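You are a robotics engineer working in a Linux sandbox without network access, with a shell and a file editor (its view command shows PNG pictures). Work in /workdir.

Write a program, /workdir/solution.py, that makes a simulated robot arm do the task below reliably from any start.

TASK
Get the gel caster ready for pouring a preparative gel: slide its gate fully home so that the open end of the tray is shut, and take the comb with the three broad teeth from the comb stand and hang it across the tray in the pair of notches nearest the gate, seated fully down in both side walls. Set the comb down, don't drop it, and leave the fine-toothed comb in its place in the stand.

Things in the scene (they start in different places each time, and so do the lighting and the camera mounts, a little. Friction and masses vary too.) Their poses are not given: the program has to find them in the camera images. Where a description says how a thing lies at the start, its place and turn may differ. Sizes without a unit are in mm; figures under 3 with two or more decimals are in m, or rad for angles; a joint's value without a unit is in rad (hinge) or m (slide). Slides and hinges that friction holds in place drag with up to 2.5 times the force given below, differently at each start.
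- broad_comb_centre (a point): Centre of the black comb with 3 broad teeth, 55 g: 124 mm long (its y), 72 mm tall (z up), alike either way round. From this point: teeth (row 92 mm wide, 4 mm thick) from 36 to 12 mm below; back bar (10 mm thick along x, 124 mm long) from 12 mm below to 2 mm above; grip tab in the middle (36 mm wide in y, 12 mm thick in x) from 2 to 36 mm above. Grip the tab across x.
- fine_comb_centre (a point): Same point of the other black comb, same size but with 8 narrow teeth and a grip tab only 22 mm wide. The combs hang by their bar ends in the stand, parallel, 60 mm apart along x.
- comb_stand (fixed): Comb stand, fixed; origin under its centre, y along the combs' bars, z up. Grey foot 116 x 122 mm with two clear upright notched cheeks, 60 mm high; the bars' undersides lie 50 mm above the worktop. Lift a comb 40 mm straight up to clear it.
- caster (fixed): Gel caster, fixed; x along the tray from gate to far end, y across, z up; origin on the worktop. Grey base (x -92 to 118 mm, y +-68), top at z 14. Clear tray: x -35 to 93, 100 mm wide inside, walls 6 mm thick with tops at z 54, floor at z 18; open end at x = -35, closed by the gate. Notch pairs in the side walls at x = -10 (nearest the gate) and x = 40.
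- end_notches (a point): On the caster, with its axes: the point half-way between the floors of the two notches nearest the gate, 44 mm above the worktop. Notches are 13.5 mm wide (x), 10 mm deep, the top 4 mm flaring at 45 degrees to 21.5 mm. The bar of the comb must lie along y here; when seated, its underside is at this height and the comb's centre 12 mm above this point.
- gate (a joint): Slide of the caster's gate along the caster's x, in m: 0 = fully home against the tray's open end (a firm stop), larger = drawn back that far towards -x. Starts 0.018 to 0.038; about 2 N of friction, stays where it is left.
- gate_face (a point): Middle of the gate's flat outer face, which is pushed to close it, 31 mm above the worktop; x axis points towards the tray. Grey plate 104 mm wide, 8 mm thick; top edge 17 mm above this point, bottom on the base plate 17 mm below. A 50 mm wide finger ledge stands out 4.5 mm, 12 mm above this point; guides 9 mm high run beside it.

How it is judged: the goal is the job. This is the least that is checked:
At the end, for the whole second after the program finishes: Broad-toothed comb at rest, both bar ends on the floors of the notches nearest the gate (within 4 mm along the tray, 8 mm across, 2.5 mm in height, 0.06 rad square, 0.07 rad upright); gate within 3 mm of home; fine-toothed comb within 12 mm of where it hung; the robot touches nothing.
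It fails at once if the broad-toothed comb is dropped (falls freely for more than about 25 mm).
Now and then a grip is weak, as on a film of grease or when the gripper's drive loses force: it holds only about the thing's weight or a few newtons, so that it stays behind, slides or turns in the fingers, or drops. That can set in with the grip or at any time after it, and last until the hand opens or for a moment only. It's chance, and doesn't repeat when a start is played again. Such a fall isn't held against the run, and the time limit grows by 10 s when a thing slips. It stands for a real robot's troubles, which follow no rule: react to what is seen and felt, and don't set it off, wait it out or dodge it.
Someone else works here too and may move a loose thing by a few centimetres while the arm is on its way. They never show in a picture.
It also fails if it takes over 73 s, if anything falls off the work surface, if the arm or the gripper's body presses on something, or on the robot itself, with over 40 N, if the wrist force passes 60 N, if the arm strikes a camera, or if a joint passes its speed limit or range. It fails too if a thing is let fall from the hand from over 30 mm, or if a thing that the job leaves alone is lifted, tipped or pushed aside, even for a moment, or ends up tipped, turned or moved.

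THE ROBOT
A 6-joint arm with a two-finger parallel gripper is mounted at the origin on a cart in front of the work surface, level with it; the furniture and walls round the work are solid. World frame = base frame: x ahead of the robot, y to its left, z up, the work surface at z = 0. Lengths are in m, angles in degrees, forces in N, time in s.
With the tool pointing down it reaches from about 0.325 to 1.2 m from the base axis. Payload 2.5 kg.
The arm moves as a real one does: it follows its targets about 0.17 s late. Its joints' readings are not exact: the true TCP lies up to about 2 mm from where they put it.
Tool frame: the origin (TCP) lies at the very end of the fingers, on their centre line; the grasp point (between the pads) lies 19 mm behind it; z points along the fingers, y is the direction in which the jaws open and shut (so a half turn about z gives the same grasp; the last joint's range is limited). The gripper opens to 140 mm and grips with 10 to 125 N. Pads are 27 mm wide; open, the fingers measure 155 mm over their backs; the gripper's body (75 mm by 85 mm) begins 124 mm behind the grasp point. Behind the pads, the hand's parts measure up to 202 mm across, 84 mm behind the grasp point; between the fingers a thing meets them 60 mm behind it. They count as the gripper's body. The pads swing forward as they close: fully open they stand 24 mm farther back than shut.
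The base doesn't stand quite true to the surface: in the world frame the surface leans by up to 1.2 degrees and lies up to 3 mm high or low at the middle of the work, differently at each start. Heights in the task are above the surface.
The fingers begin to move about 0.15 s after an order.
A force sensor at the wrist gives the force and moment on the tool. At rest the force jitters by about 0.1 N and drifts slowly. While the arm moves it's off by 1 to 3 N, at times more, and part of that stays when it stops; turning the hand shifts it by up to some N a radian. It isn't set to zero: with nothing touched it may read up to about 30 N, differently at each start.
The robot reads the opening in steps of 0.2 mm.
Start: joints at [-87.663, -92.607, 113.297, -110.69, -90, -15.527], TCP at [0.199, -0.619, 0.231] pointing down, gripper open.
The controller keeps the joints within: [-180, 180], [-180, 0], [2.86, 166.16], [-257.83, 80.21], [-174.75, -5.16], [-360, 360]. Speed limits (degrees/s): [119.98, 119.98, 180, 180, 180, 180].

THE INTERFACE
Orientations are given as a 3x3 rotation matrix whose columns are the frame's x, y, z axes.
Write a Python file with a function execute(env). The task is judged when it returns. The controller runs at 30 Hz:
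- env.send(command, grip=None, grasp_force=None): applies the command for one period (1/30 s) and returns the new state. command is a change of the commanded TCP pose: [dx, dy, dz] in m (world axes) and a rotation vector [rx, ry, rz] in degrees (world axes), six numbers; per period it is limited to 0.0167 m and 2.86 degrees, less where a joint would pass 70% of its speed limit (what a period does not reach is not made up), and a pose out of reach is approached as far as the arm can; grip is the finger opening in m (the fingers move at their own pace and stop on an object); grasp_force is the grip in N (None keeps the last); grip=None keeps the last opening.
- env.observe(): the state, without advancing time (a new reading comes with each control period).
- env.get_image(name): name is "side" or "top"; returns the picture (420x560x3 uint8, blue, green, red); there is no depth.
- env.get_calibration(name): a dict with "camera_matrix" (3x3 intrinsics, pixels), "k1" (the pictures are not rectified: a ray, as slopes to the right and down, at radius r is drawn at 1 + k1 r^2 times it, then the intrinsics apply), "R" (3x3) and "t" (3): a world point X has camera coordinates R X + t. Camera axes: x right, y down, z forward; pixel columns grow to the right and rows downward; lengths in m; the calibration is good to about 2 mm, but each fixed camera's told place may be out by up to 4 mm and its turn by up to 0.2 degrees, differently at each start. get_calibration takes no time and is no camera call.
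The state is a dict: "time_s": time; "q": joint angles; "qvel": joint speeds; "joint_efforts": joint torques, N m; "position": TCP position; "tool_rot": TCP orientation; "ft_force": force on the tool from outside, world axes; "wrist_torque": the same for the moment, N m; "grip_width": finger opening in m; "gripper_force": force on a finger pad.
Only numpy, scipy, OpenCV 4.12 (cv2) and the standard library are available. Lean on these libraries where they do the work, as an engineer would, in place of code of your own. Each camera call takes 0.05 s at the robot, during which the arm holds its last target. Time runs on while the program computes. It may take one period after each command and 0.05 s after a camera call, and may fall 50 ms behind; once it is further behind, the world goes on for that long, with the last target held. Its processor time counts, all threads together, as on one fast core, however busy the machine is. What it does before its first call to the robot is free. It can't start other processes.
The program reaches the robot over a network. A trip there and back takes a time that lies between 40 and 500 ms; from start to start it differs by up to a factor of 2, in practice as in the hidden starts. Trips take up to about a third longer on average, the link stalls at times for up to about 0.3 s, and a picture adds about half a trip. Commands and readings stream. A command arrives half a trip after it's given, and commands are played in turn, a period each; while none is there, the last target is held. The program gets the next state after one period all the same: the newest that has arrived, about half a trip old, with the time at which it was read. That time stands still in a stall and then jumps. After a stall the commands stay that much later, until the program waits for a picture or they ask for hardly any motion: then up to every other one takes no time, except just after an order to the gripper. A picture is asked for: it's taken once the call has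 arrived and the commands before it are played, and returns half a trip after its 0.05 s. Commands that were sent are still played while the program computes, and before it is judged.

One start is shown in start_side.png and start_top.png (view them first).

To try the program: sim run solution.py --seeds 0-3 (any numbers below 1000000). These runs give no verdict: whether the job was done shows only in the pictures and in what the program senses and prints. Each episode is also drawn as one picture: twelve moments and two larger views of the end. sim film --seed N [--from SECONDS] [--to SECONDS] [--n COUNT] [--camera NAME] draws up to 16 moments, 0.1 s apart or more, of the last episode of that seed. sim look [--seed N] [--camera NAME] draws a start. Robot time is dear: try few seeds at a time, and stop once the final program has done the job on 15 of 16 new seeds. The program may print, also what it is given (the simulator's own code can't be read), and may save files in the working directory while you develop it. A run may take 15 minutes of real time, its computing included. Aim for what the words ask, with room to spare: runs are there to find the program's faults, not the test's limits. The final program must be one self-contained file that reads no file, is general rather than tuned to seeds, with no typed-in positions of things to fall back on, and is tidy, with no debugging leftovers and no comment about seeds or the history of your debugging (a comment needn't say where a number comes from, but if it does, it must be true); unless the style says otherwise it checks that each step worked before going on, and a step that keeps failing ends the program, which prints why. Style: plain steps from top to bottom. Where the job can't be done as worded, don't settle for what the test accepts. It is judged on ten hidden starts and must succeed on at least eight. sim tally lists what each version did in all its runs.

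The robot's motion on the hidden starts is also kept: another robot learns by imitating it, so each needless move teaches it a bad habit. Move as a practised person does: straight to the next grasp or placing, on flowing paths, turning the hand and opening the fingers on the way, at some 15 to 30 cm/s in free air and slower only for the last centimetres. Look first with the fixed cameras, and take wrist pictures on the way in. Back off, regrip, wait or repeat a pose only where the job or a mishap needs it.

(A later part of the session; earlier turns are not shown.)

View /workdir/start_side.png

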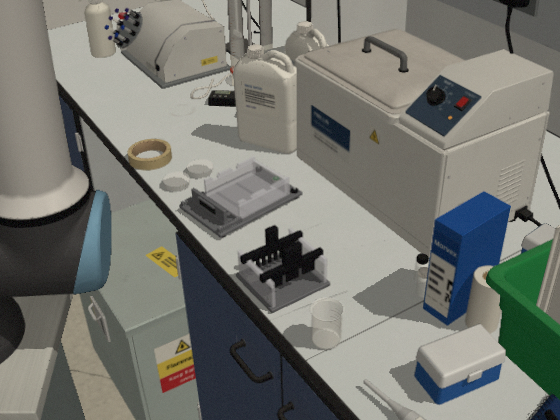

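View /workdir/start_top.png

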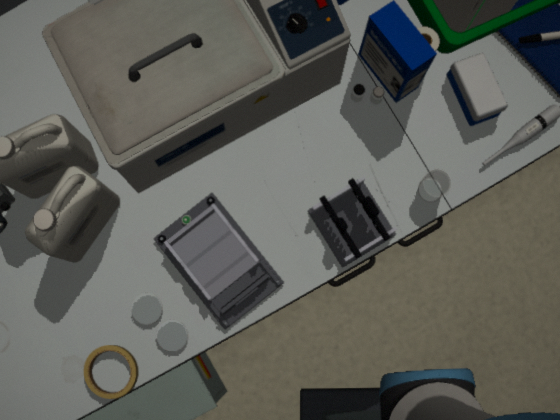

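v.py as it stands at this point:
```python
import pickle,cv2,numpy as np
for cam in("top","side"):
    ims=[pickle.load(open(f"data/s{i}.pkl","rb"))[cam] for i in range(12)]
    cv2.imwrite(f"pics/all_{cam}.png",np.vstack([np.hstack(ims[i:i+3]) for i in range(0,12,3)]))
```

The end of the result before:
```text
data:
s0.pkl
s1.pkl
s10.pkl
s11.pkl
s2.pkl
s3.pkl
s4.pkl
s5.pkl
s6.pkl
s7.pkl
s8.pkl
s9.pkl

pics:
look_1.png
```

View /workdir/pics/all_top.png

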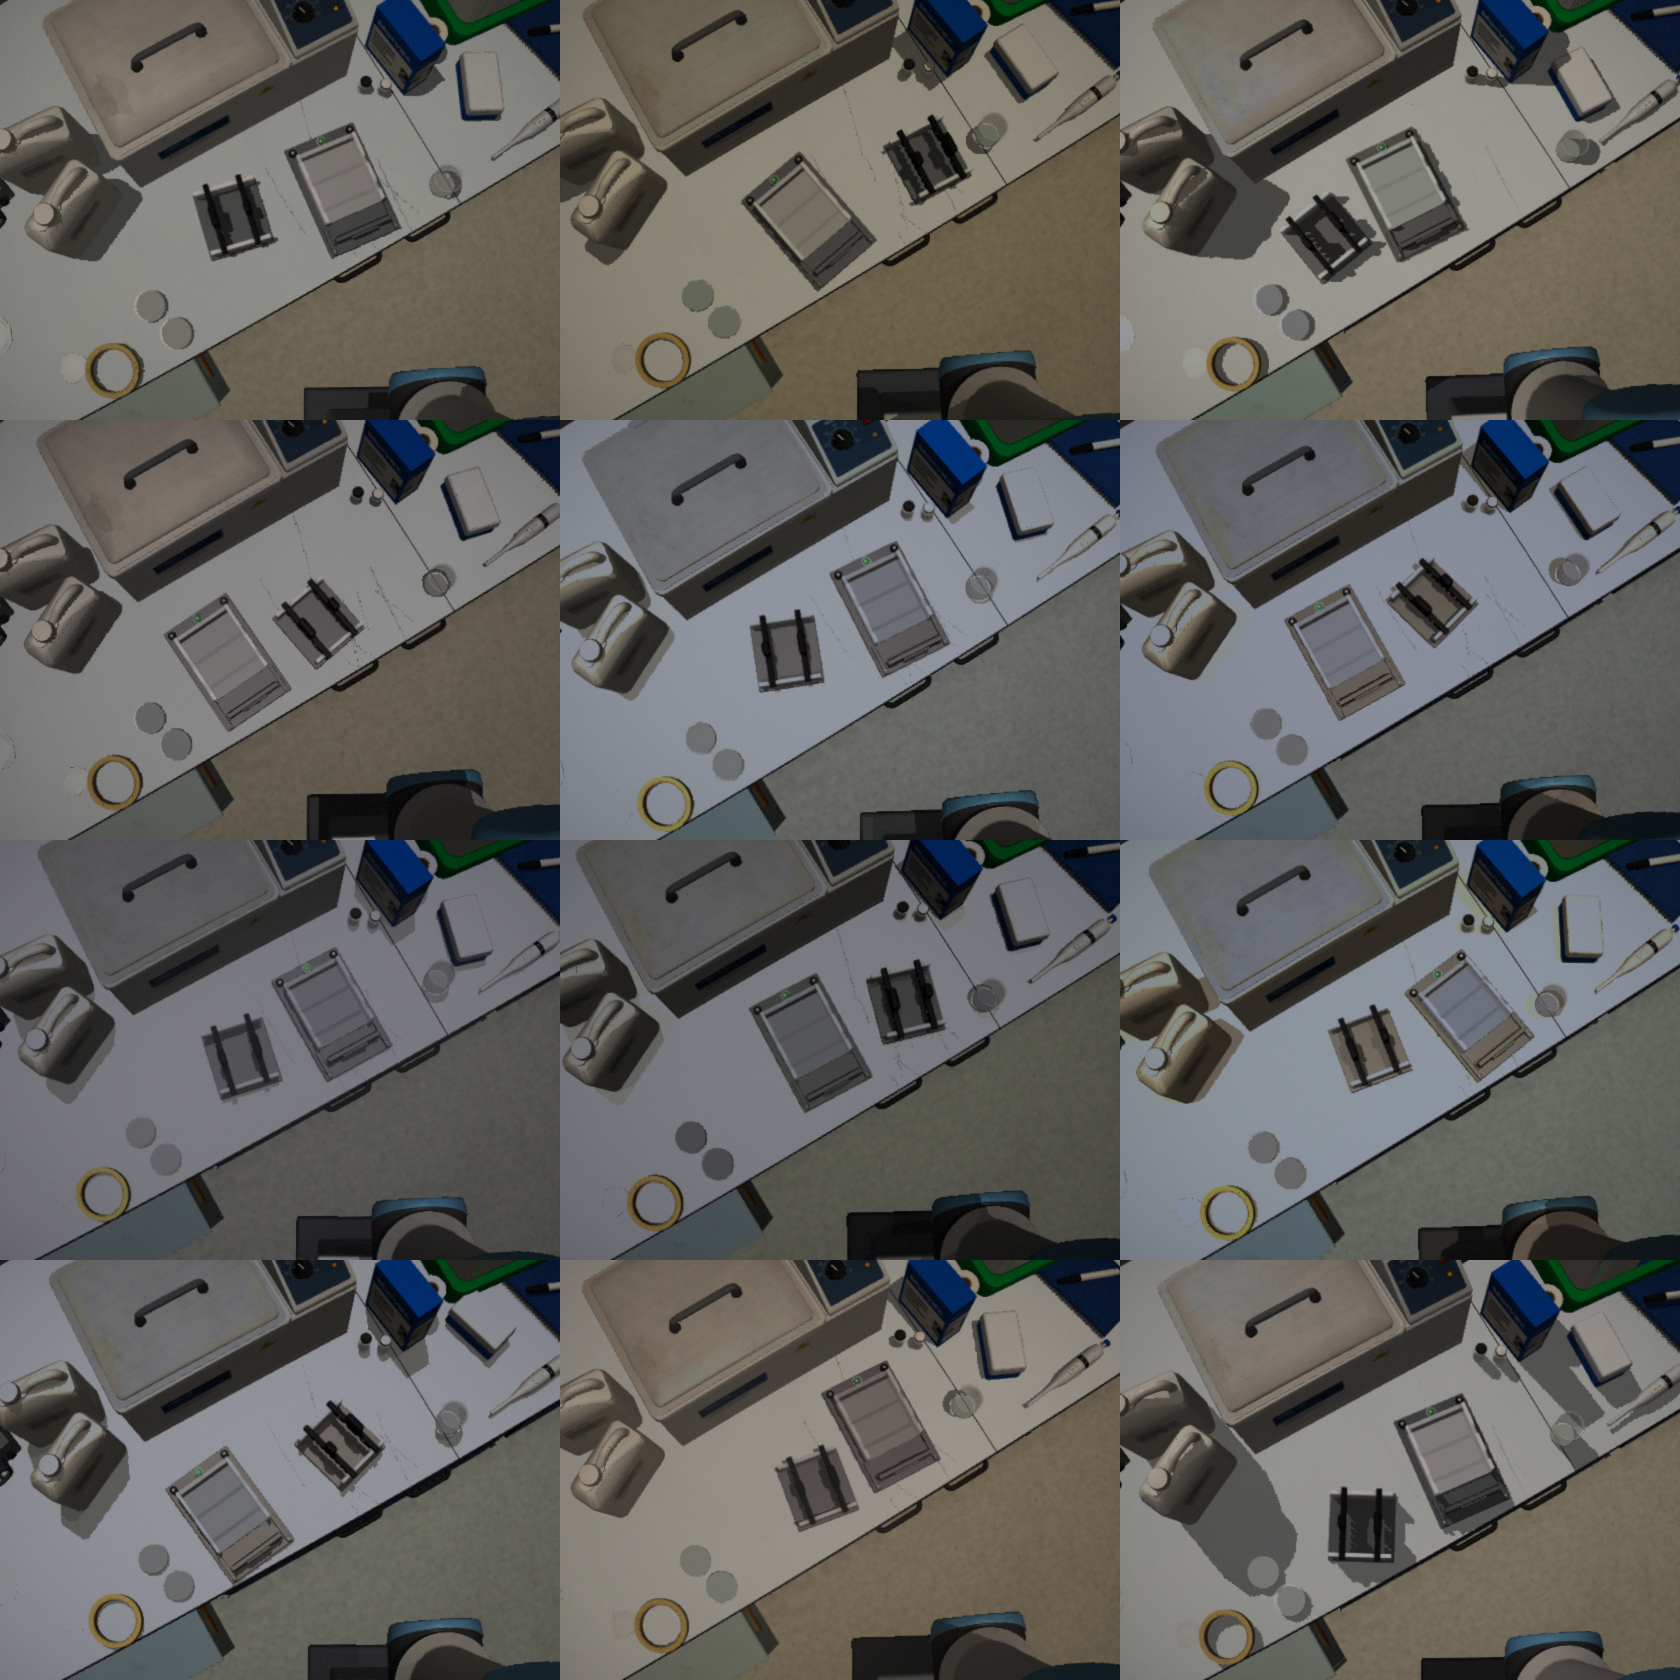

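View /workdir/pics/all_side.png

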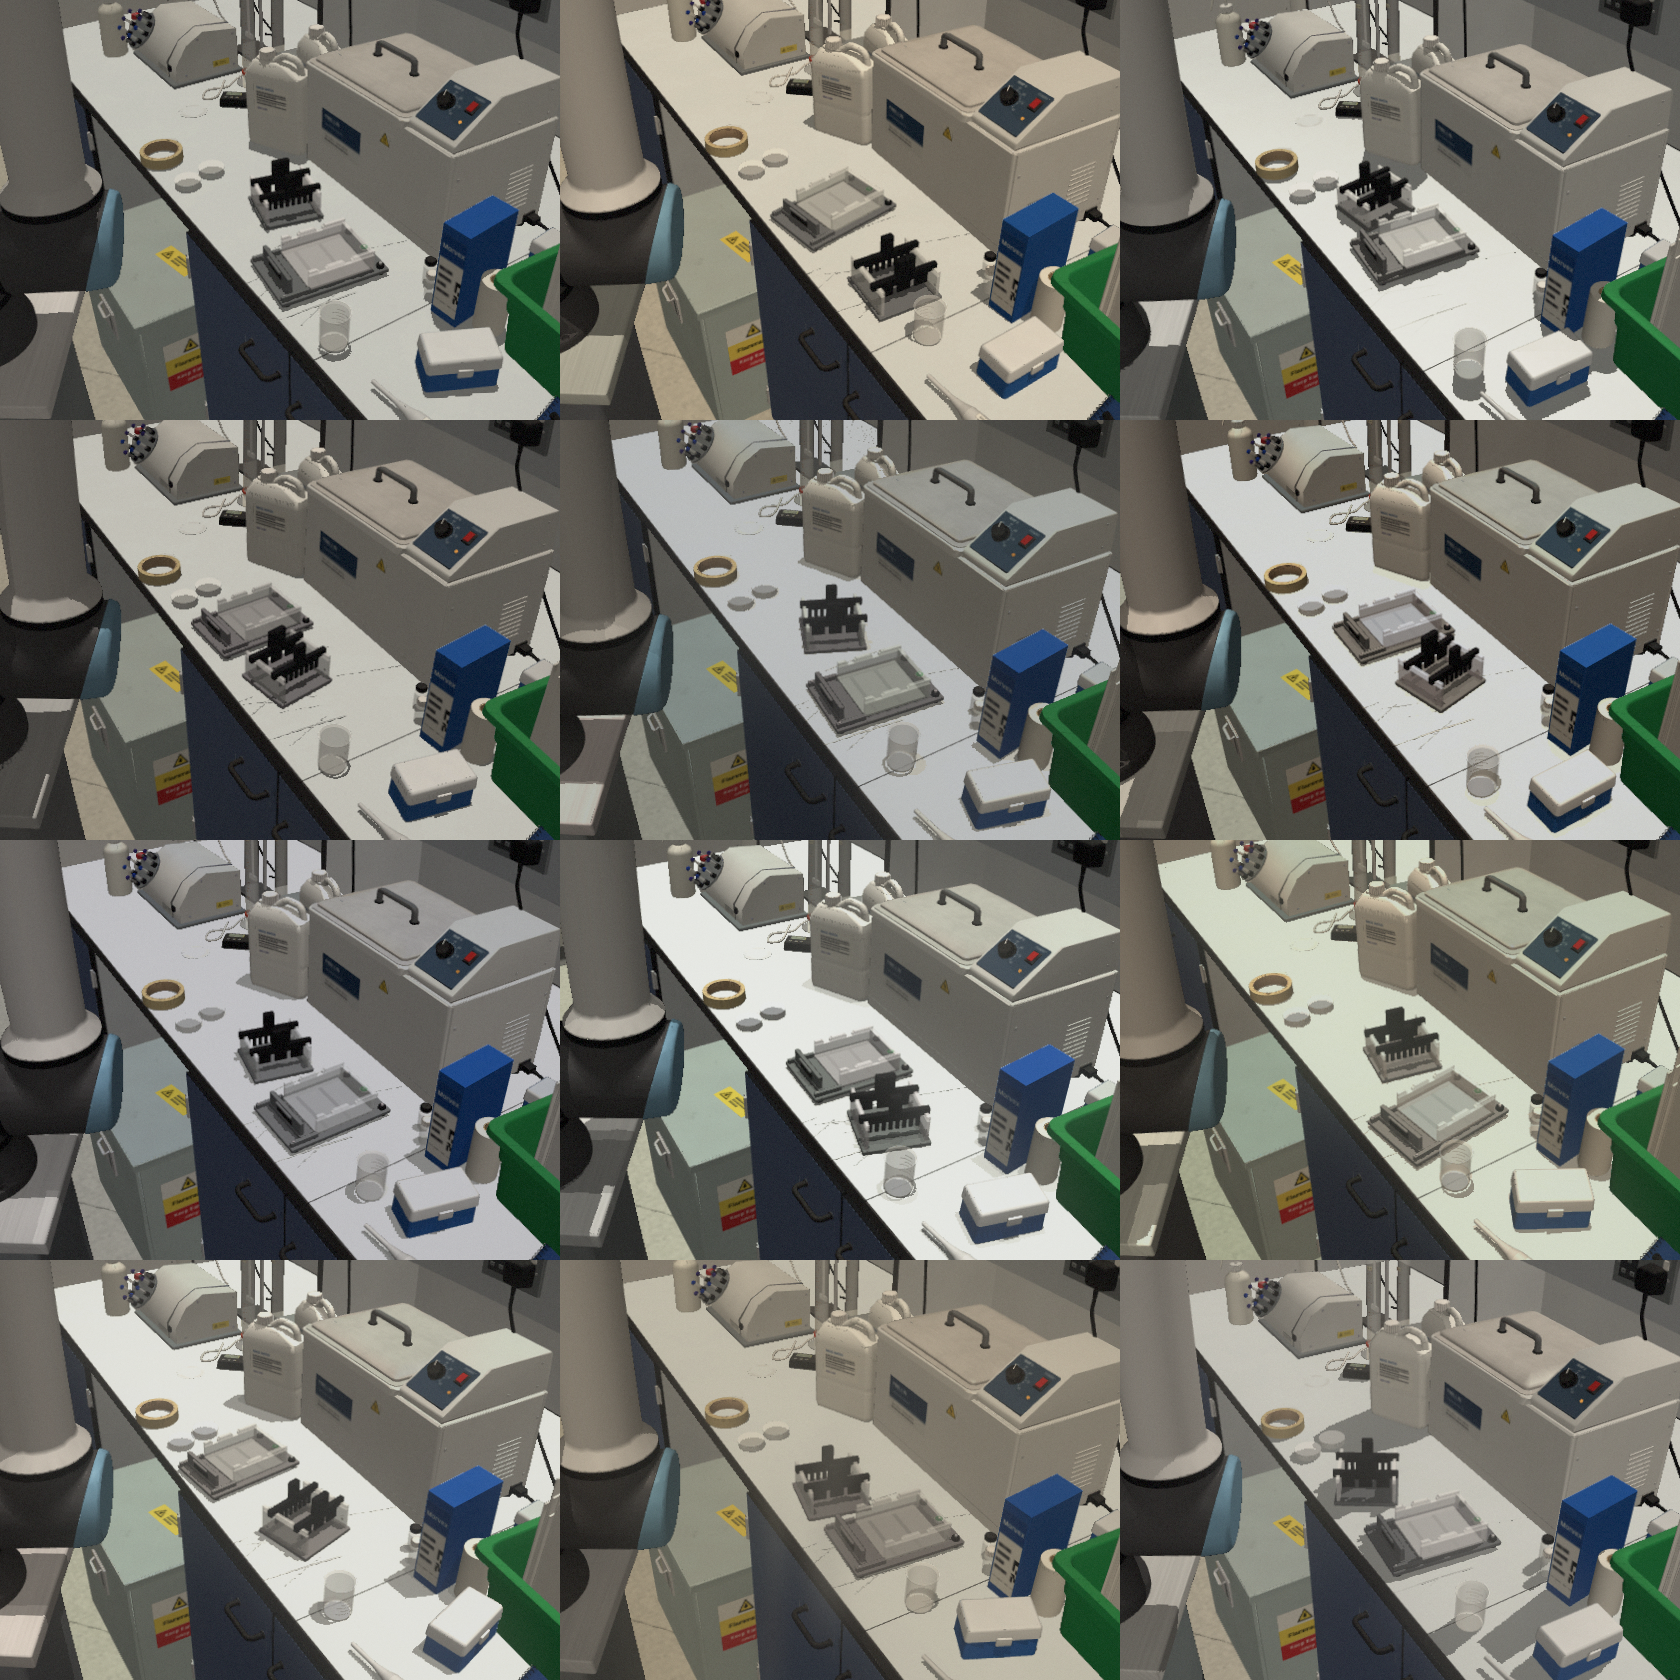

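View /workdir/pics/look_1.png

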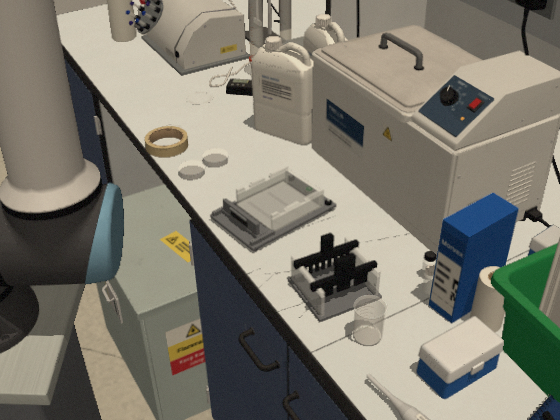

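```bash
cd /workdir; cat > v.py <<'E'
import pickle,cv2,numpy as np
def z(i,cam,x0,y0,w,h,s=6):
    im=pickle.load(open(f"data/s{i}.pkl","rb"))[cam][y0:y0+h,x0:x0+w]
    im=np.clip(im*(230/np.percentile(im,95)),0,255).astype(np.uint8)
    return cv2.resize(im,None,fx=s,fy=s,interpolation=cv2.INTER_CUBIC)
cv2.imwrite("pics/z0.png",np.vstack([z(0,"top",180,110,240,160),z(0,"side",200,150,240,165)]))
cv2.imwrite("pics/z1.png",np.vstack([z(8,"top",190,100,240,160),z(8,"side",200,160,240,165)]))
E
python3 v.py
```

View /workdir/pics/z0.png

View /workdir/pics/z1.png

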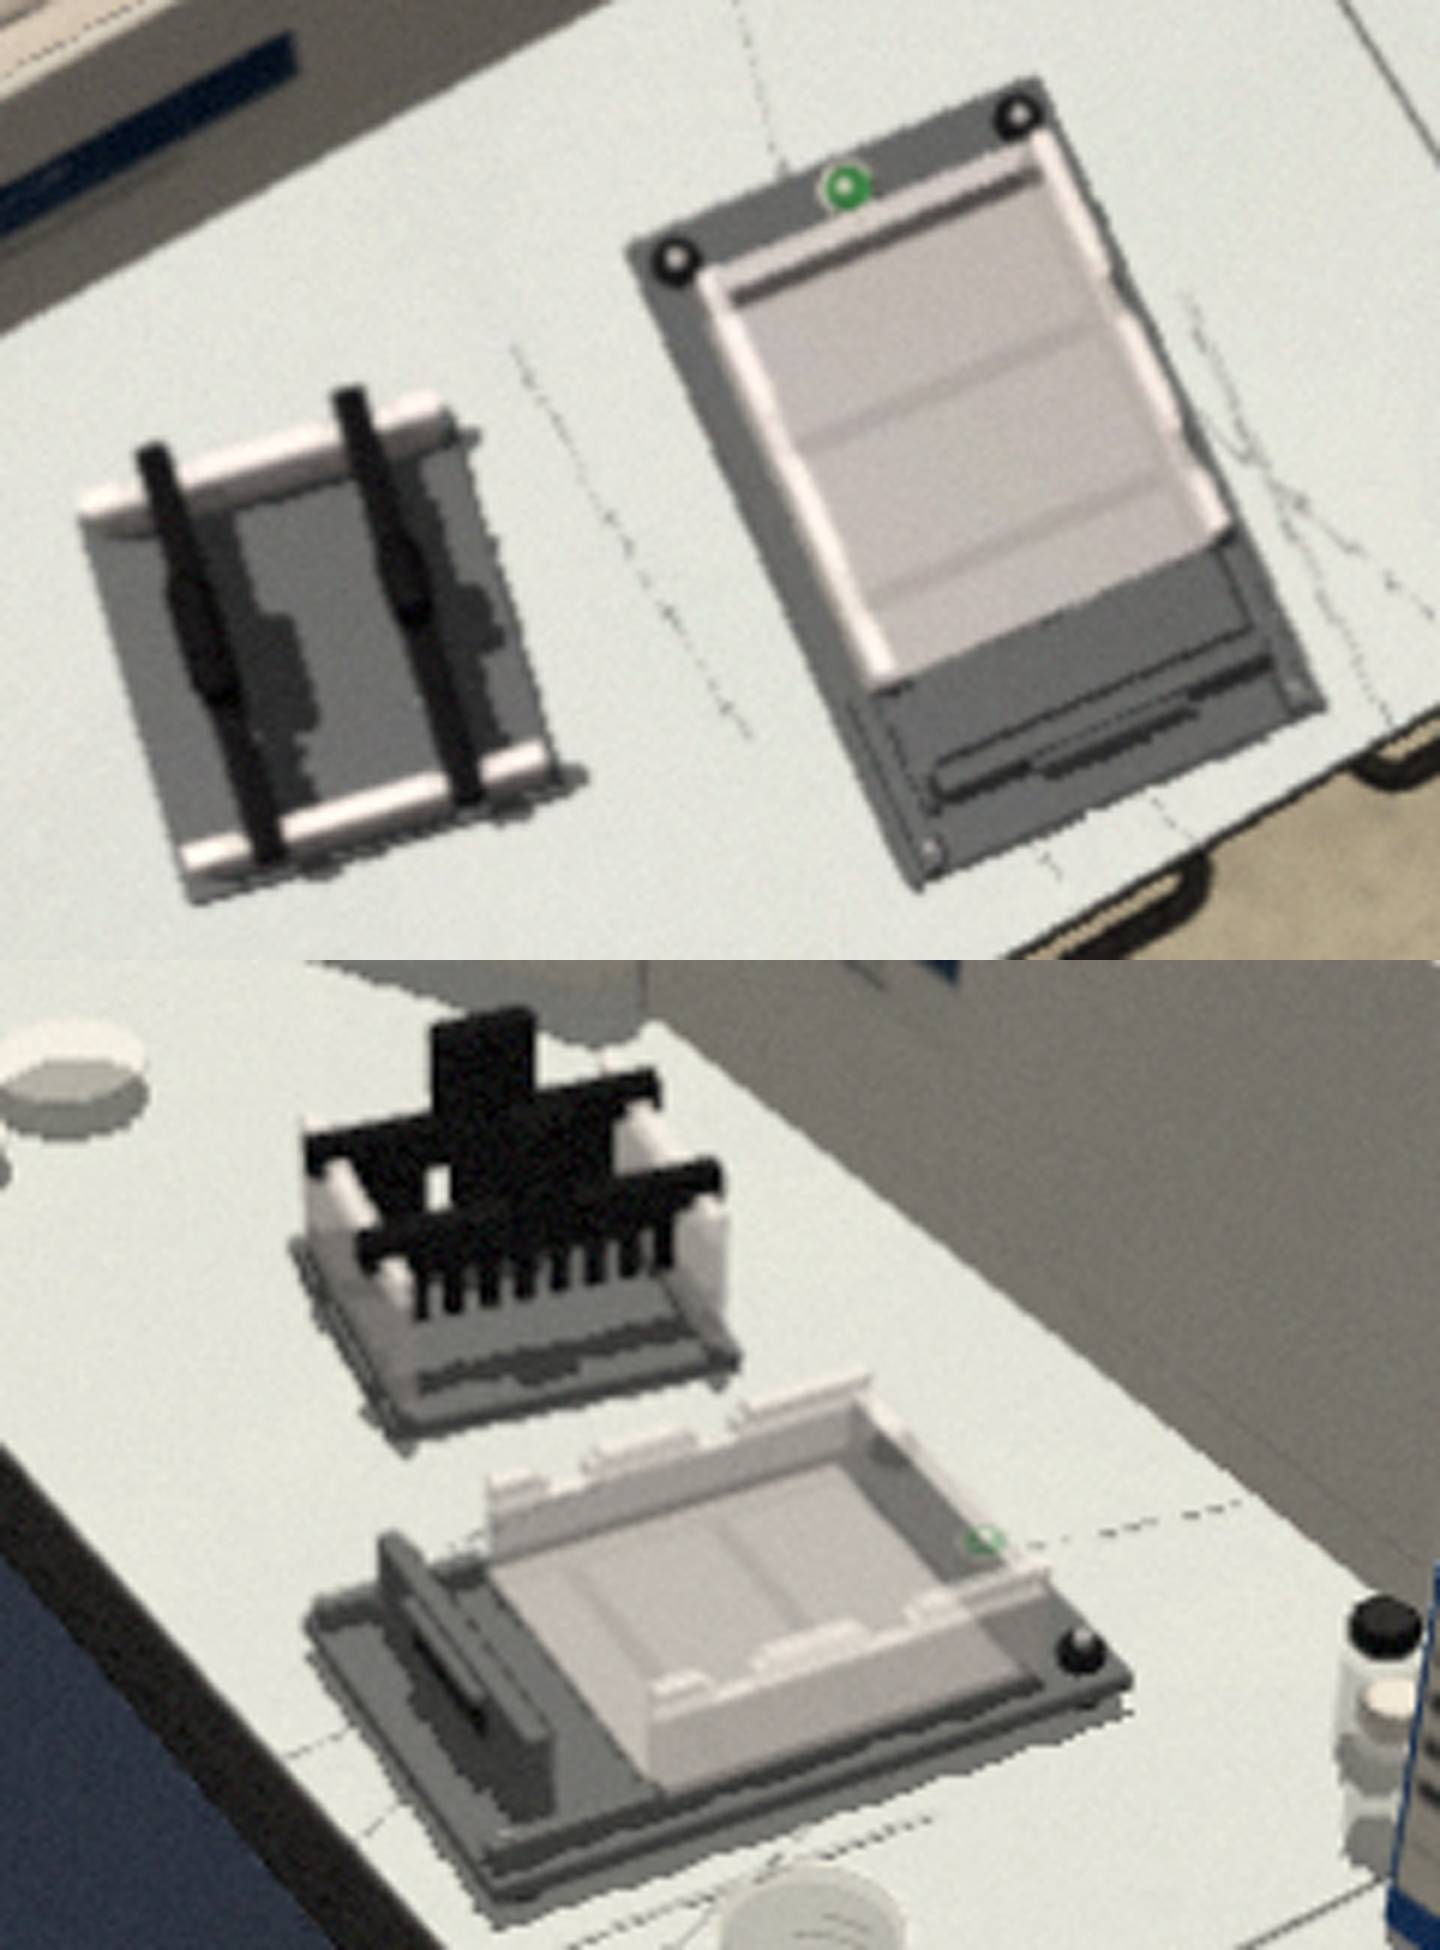

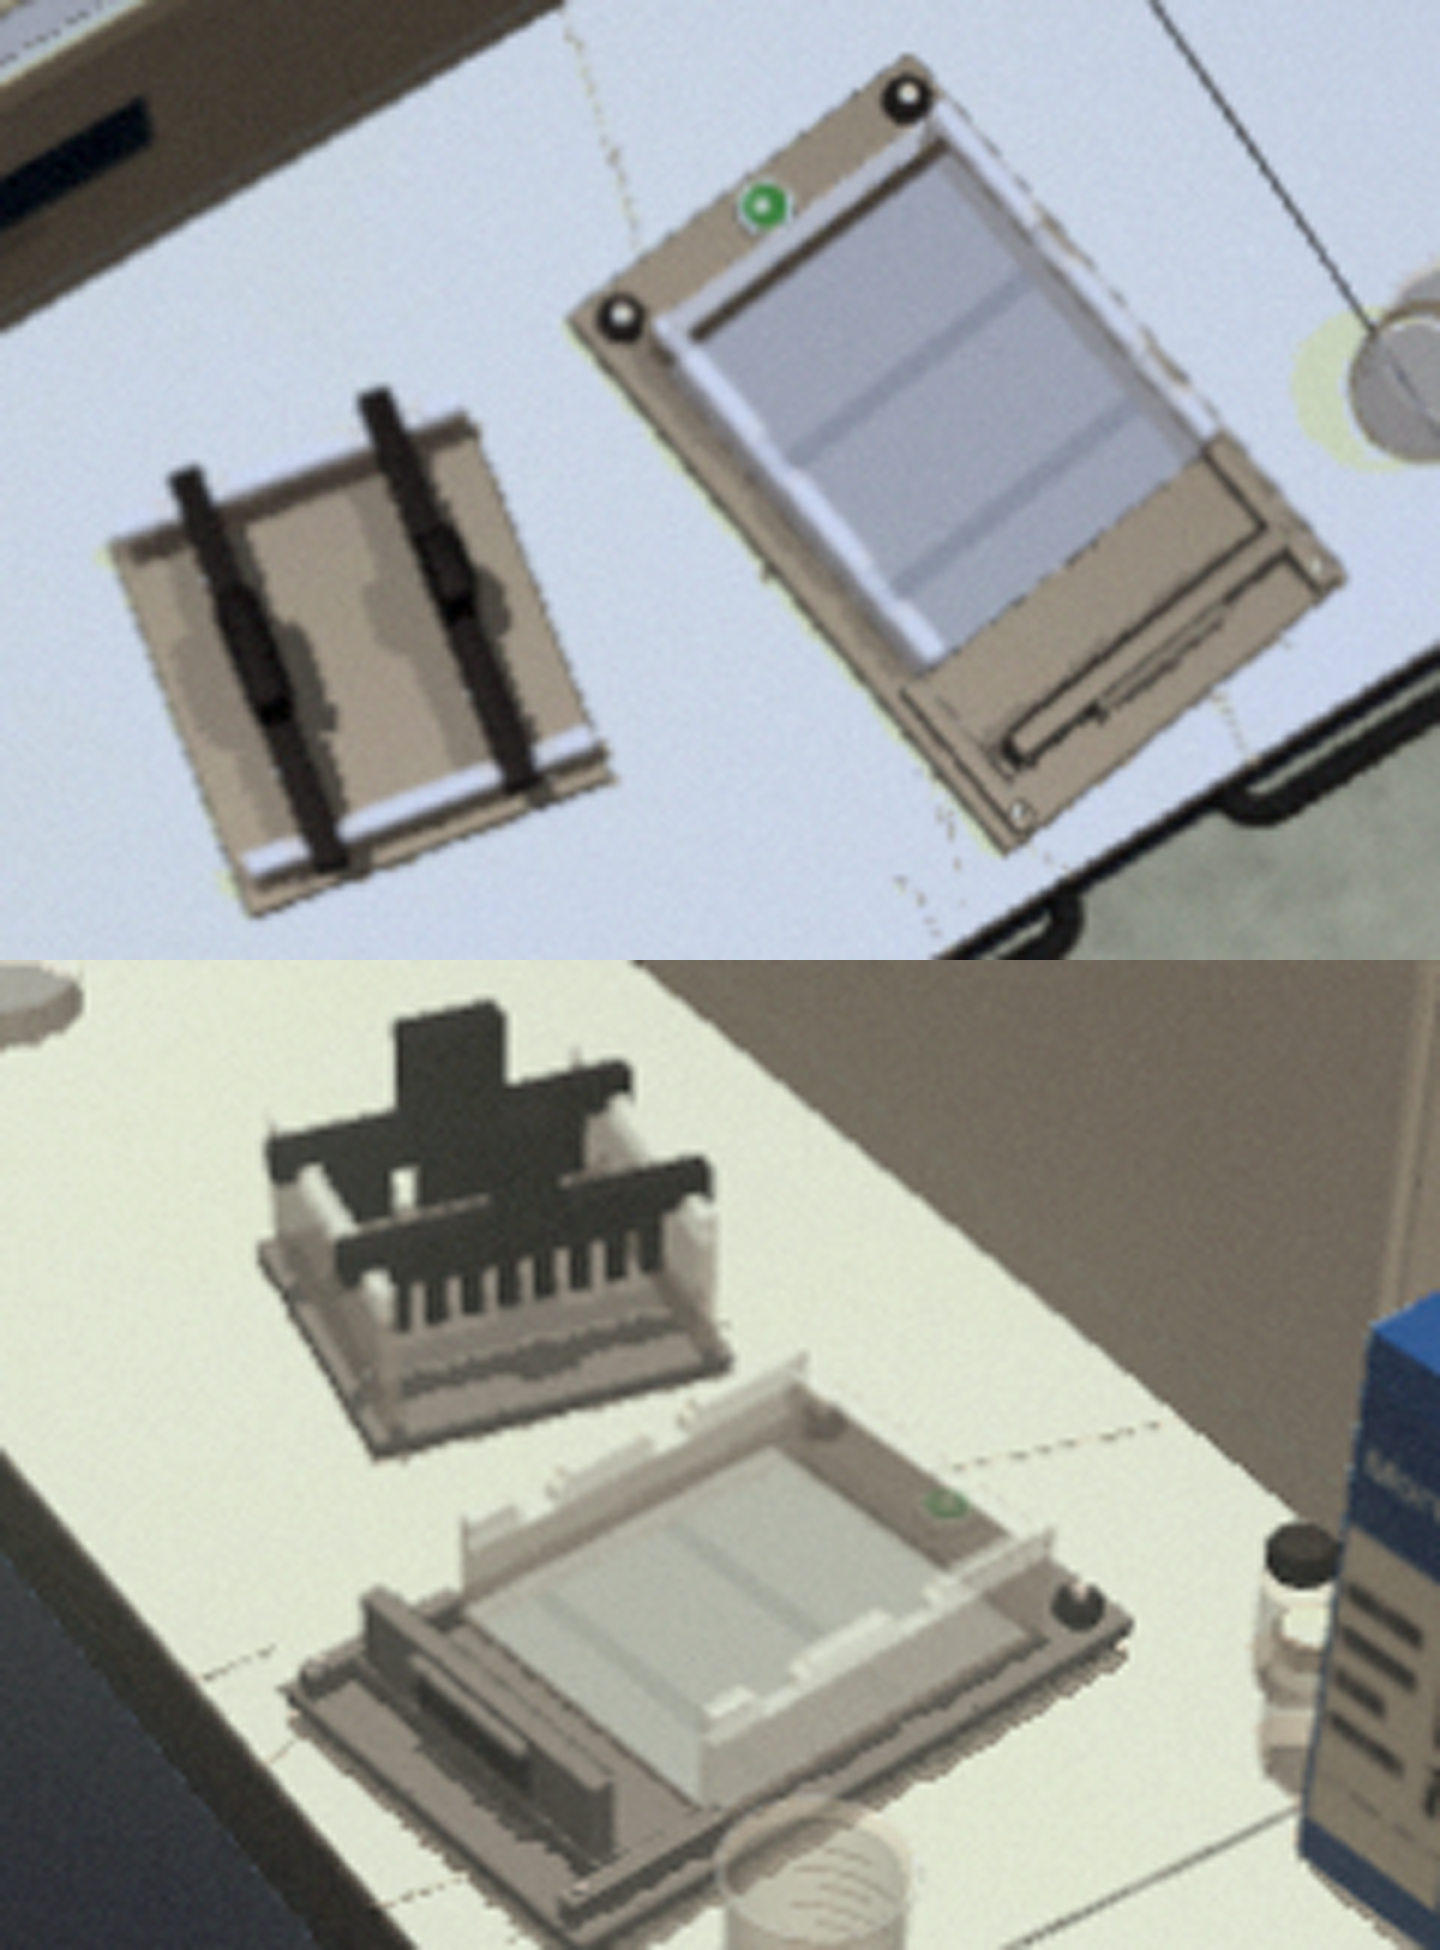

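```bash
cd /workdir; cat > per.py <<'E'
import numpy as np, cv2
from scipy.spatial.transform import Rotation
MM=1e-3
class View:
    def __init__(s,img,cal):
        s.img=img; s.K=cal["camera_matrix"]; s.k1=cal["k1"]; s.R=cal["R"]; s.t=cal["t"]
        s.grey=img.astype(np.float32).mean(2); s.eye=-s.R.T@s.t
    def project(s,P):
        c=P@s.R.T+s.t; r=c[...,:2]/c[...,2:]
        r=r*(1+s.k1*(r**2).sum(-1,keepdims=True))
        return r*np.diag(s.K)[:2]+s.K[:2,2]
    def back(s,uv,z):
        r=cv2.undistortPoints(np.array(uv,float).reshape(-1,1,2),s.K,np.array([s.k1,0,0,0.]))[:,0]
        d=np.c_[r,np.ones(len(r))]@s.R
        return s.eye+d*((z-s.eye[2])/d[:,2:])
def rz(a): return Rotation.from_euler("z",a).as_matrix()
def search(view,z,patches,turns,cell=3.):
    x0,x1,y0,y1,_=patches[0]
    T=np.zeros((int(y1-y0),int(x1-x0)),np.float32)
    for a,b,c,d,v in patches: T[int(c-y0):int(d-y0),int(a-x0):int(b-x0)]=v
    T=cv2.resize(T,None,fx=1/cell,fy=1/cell,interpolation=cv2.INTER_AREA)
    mid=view.back([view.K[:2,2]],z)[0]; n=260
    g=(np.arange(n)-(n-1)/2)*cell*MM
    P=np.stack(list(np.meshgrid(g,g))+[np.zeros((n,n))],-1)
    uv=view.project(P+mid).astype(np.float32)
    plan=cv2.remap(np.log(cv2.GaussianBlur(view.grey,(0,0),.8)+10),uv,None,cv2.INTER_LINEAR,borderMode=cv2.BORDER_REPLICATE)
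    res=[]
    for a in turns:
        im=cv2.warpAffine(plan,cv2.getRotationMatrix2D(((n-1)/2,)*2,float(a),1),(n,n),borderMode=cv2.BORDER_REPLICATE)
        _,sc,_,(i,j)=cv2.minMaxLoc(cv2.matchTemplate(im,T,cv2.TM_CCOEFF_NORMED))
        p=mid+rz(np.radians(a))@np.array([g[i]-(x0+cell/2)*MM,g[j]-(y0+cell/2)*MM,-z])
        res.append((sc,p,np.radians(a)))
    return max(res,key=lambda r:r[0])
CP=[(-101,127,-78,78,1.),(-92,118,-68,68,.4),(-35,93,-56,56,.85),(101,113,-62,-50,-.8),(101,113,50,62,-.8)]
SP=[(-66,66,-69,69,1.),(-58,58,-61,61,.5),(-35,-25,-62,62,-.8),(25,35,-62,62,-.8)]
def coarse(top):
    return search(top,.016,CP,range(0,360,3)),search(top,.06,SP,range(-90,90,3))
E
cat > t.py <<'E'
from per import *
import pickle,time
A=[];B=[]
for i in range(12):
    d=pickle.load(open(f"data/s{i}.pkl","rb")); top=View(d["top"],d["top_cal"])
    t=time.process_time(); c,s=coarse(top); print(i,round(c[0],2),c[1].round(3),np.degrees(c[2]).round(),round(s[0],2),s[1].round(3),np.degrees(s[2]).round(),round(time.process_time()-t,2),top.eye.round(2))
    for L,o,z,gx in((A,c,.016,np.arange(-110,130,.6)),(B,s,.064,np.arange(-120,120,.6))):
        X,Y=np.meshgrid(gx,np.arange(80,-80,-.6)); P=np.stack([X*MM,Y*MM,X*0+z],-1)@rz(o[2]).T+o[1]
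        im=cv2.remap(top.img,top.project(P).astype(np.float32),None,cv2.INTER_CUBIC); L.append(np.clip(im*(230/np.percentile(im,95)),0,255))
A+=B
cv2.imwrite("pics/t.png",np.vstack([np.hstack(A[i:i+4]) for i in range(0,24,4)]))
E
python3 t.py
```

View /workdir/pics/t.png

```text
0 0.8 [0.567 0.138 0.   ] 24.0 0.8 [0.519 0.334 0.   ] -72.0 0.58 [0.32 0.25 1.37]
1 0.83 [0.481 0.282 0.   ] 39.0 0.75 [0.591 0.074 0.   ] -63.0 0.59 [0.35 0.25 1.36]
2 0.72 [0.54  0.222 0.   ] 24.0 0.7 [0.471 0.37  0.   ] -51.0 0.58 [0.3  0.22 1.39]
3 0.77 [0.452 0.331 0.   ] 33.0 0.84 [0.528 0.173 0.   ] -51.0 0.56 [0.3  0.24 1.38]
4 0.73 [0.57  0.136 0.   ] 24.0 0.87 [0.503 0.324 0.   ] -84.0 0.56 [0.34 0.25 1.36]
5 0.77 [0.481 0.334 0.   ] 27.0 0.8 [0.578 0.177 0.   ] -45.0 0.65 [0.3  0.23 1.39]
6 0.67 [0.575 0.133 0.   ] 30.0 0.85 [0.496 0.299 0.   ] -72.0 0.6 [0.33 0.23 1.39]
7 0.77 [0.52  0.263 0.   ] 27.0 0.78 [0.592 0.1   0.   ] -78.0 0.58 [0.31 0.24 1.36]
8 0.71 [0.583 0.097 0.   ] 36.0 0.87 [0.531 0.284 0.   ] -72.0 0.65 [0.31 0.26 1.38]
9 0.6 [0.441 0.34  0.   ] 36.0 0.75 [0.577 0.147 0.   ] -45.0 0.67 [0.31 0.25 1.39]
10 0.74 [0.593 0.136 0.   ] 27.0 0.84 [0.489 0.26  0.   ] -72.0 0.63 [0.33 0.24 1.4 ]
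11 0.76 [0.549 0.145 0.   ] 24.0 0.76 [0.436 0.309 0.   ] -90.0 0.57 [0.29 0.26 1.35]
[ WARN:0@8.565] global loadsave.cpp:1063 imwrite_ Unsupported depth image for selected encoder is fallbacked to CV_8U.
```

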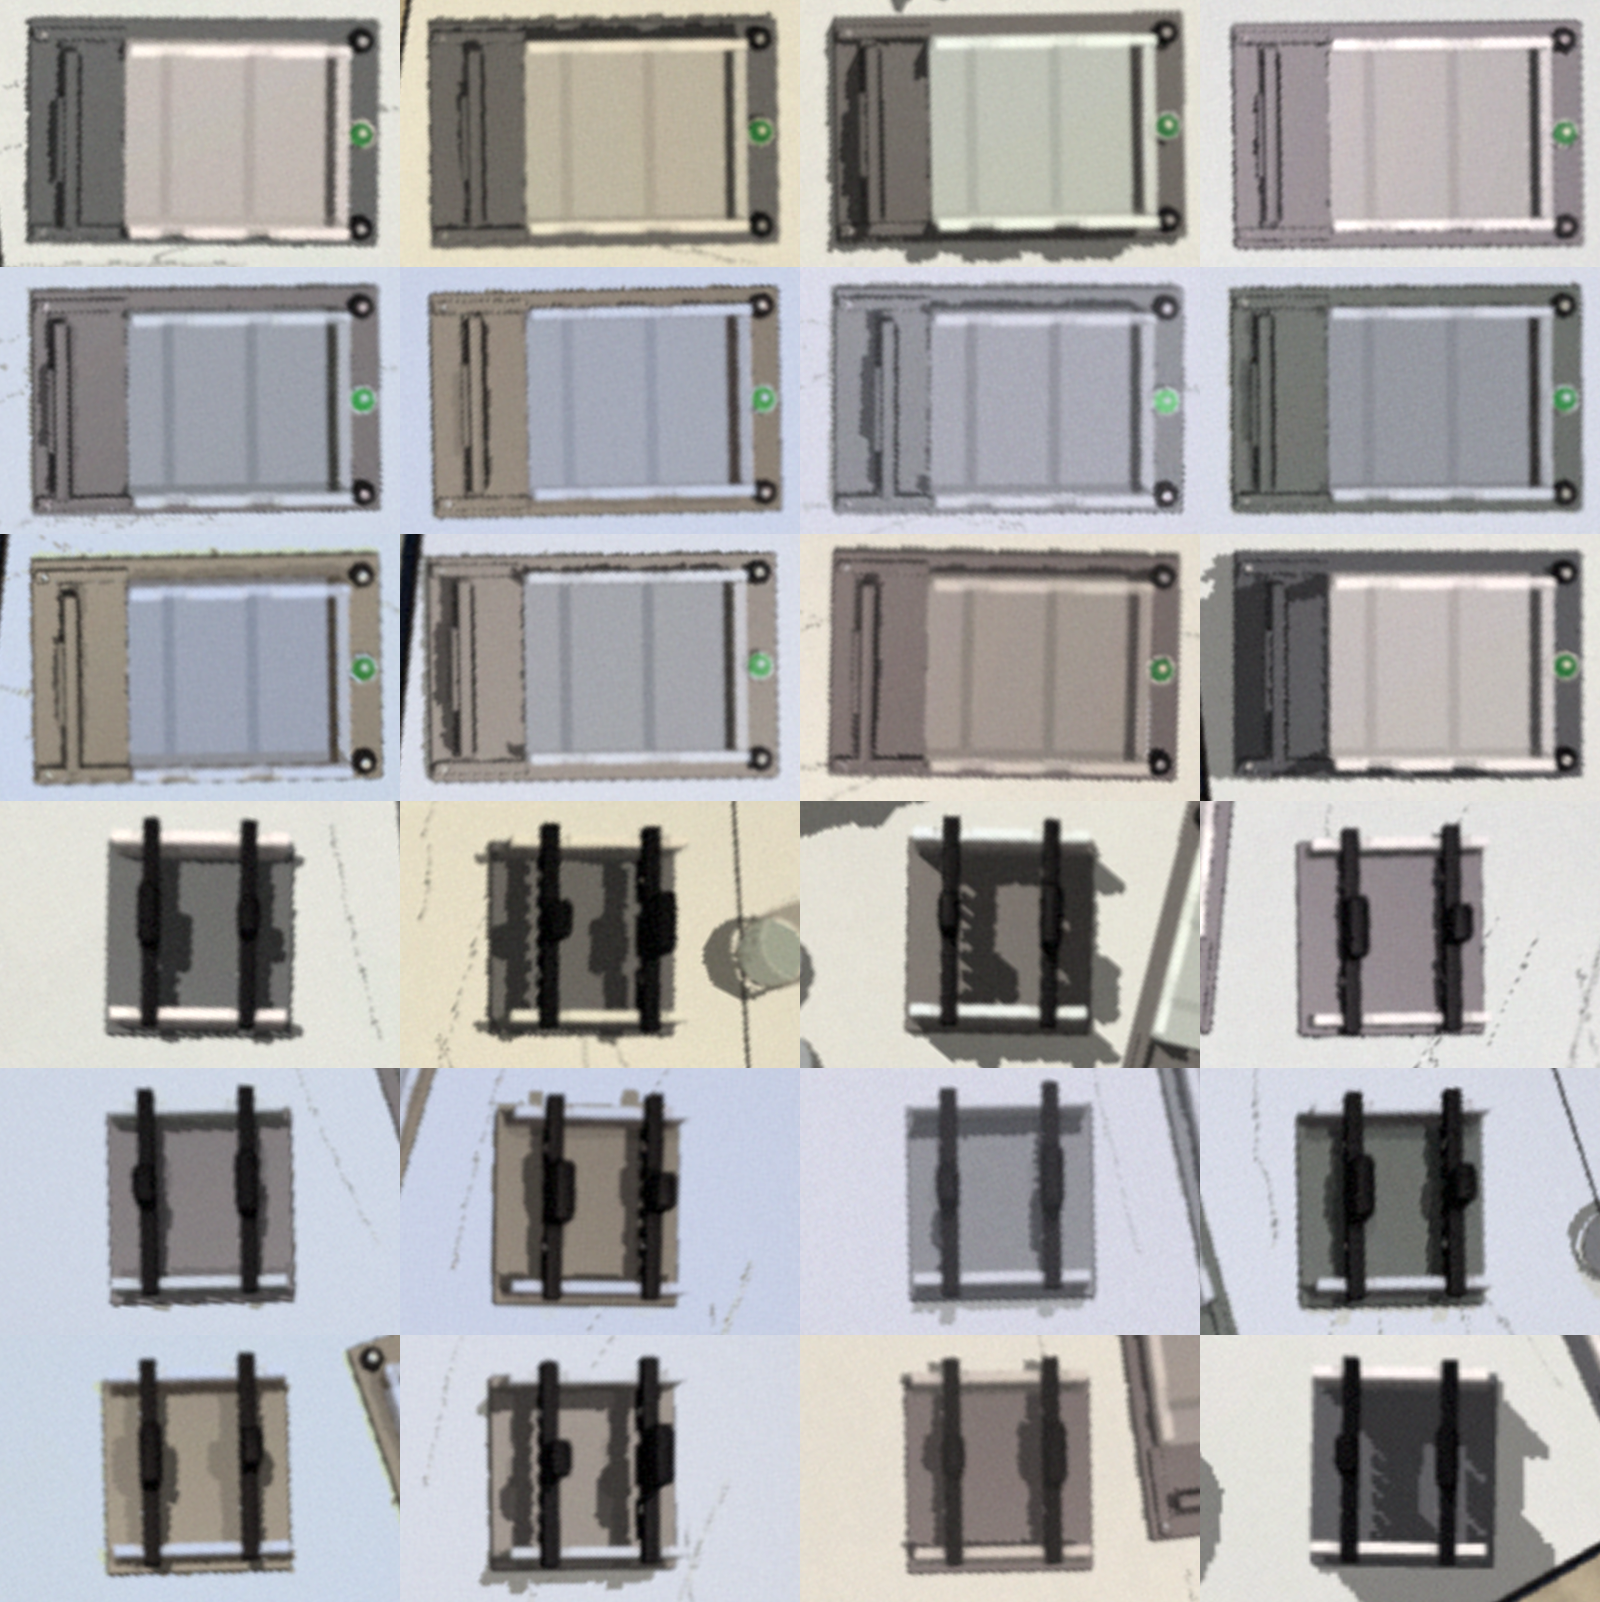

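```bash
cd /workdir; cat per.py > ex.py; cat >> ex.py <<'E'
import pickle
def down(a): return rz(a)@np.array([[0,1,0],[1,0,0],[0,0,-1.]])
def execute(env):
    D={"cal":{n:env.get_calibration(n) for n in("top","side")},"shots":[],"log":[]}
    top=View(env.get_image("top"),D["cal"]["top"]); c,s=coarse(top)
    st=env.observe(); P=st["position"].copy(); R=st["tool_rot"].copy()
    def go(p,r,T,grip=None,lim=None):
        nonlocal P,R
        n=int(T*30); u=np.linspace(0,1,n+1); u=np.diff(u if lim else u*u*(3-2*u)); dp=p-P; w=Rotation.from_matrix(r@R.T).as_rotvec(degrees=True)
        f0=env.observe()["ft_force"]
        for k in u:
            st=env.send(np.r_[dp*k,w*k],grip); P=P+dp*k; D["log"].append((P,st))
            if lim and np.linalg.norm(st["ft_force"]-f0)>lim: break
        R=r
    def shot():
        go(P,R,.6); D["shots"].append((env.observe(),env.get_image("top"),env.get_image("side")))
    C=lambda x,y,z:c[1]+rz(c[2])@np.array([x,y,z])*MM
    S=lambda x,y,z:s[1]+rz(s[2])@np.array([x,y,z])*MM
    r=down(c[2]+np.pi/2)
    go(np.array([.45,-.15,.2]),r,3,.04)
    go(C(-108,0,120),r,2); shot()
    go(C(-108,0,30),r,1); shot()
    go(C(-50,0,30),r,3,lim=10); shot()
    go(C(-80,0,30),r,.5); go(C(-80,0,140),r,1)
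    r=down(s[2]+np.pi); go(S(30,0,140),r,1.5); go(S(30,0,110),r,.7); shot()
    go(S(30,0,140),r,.7); r=down(c[2]+np.pi); go(C(-10,0,140),r,2,.012);go(C(-10,0,105),r,.7); shot()
    pickle.dump(D,open("data/ex_%d.pkl"%(c[1][0]*1000),"wb"))
E
sim run ex.py --seeds 0; sim run ex.py --seeds 3; ls data
cat > v.py <<'E'
import pickle,cv2,numpy as np,glob
from per import *
rows=[]
for f in sorted(glob.glob("data/ex_*")):
    D=pickle.load(open(f,"rb"))
    for k,n in((1,"top"),(2,"side")):
        r=[]
        for sh in D["shots"]:
            v=View(sh[k],D["cal"][n]); u=v.project(sh[0]["position"])
            im=cv2.getRectSubPix(sh[k],(130,150),(u[0],u[1]-(25 if k==2 else 0))); im=cv2.resize(im,None,fx=3,fy=3,interpolation=cv2.INTER_CUBIC); im=(255*(im/255)**.7).astype(np.uint8)
            cv2.circle(im,(195,225+(75 if k==2 else 0)),2,(0,0,255),-1); r.append(im)
        rows.append(np.hstack(r))
cv2.imwrite("pics/t.png",np.vstack(rows))
E
python3 v.py
```

View /workdir/pics/t.png

```text
seed 0: stopped at 10.89 s: the force at the wrist passed 60 N (10.89 s, 0.21 s of it while the program computed)
  peaks (forces smoothed over 0.04 s; joint_speed as a share of its limit): {'wrist_N': 60.31, 'joint_speed': 0.37}
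seed 0 drawn, picture: /workdir/pics/film_13_0.png
1 run
seed 3: stopped at 11.26 s: the force at the wrist passed 60 N (11.26 s, 0.21 s of it while the program computed)
  peaks (forces smoothed over 0.04 s; joint_speed as a share of its limit): {'wrist_N': 60.45, 'joint_speed': 0.37}
seed 3 drawn, picture: /workdir/pics/film_14_3.png
1 run
s0.pkl
s1.pkl
s10.pkl
s11.pkl
s2.pkl
s3.pkl
s4.pkl
s5.pkl
s6.pkl
s7.pkl
s8.pkl
s9.pkl
Traceback (most recent call last):
  File "/workdir/v.py", line 13, in <module>
    cv2.imwrite("pics/t.png",np.vstack(rows))
                             ~~~~~~~~~^^^^^^
ValueError: need at least one array to concatenate
```

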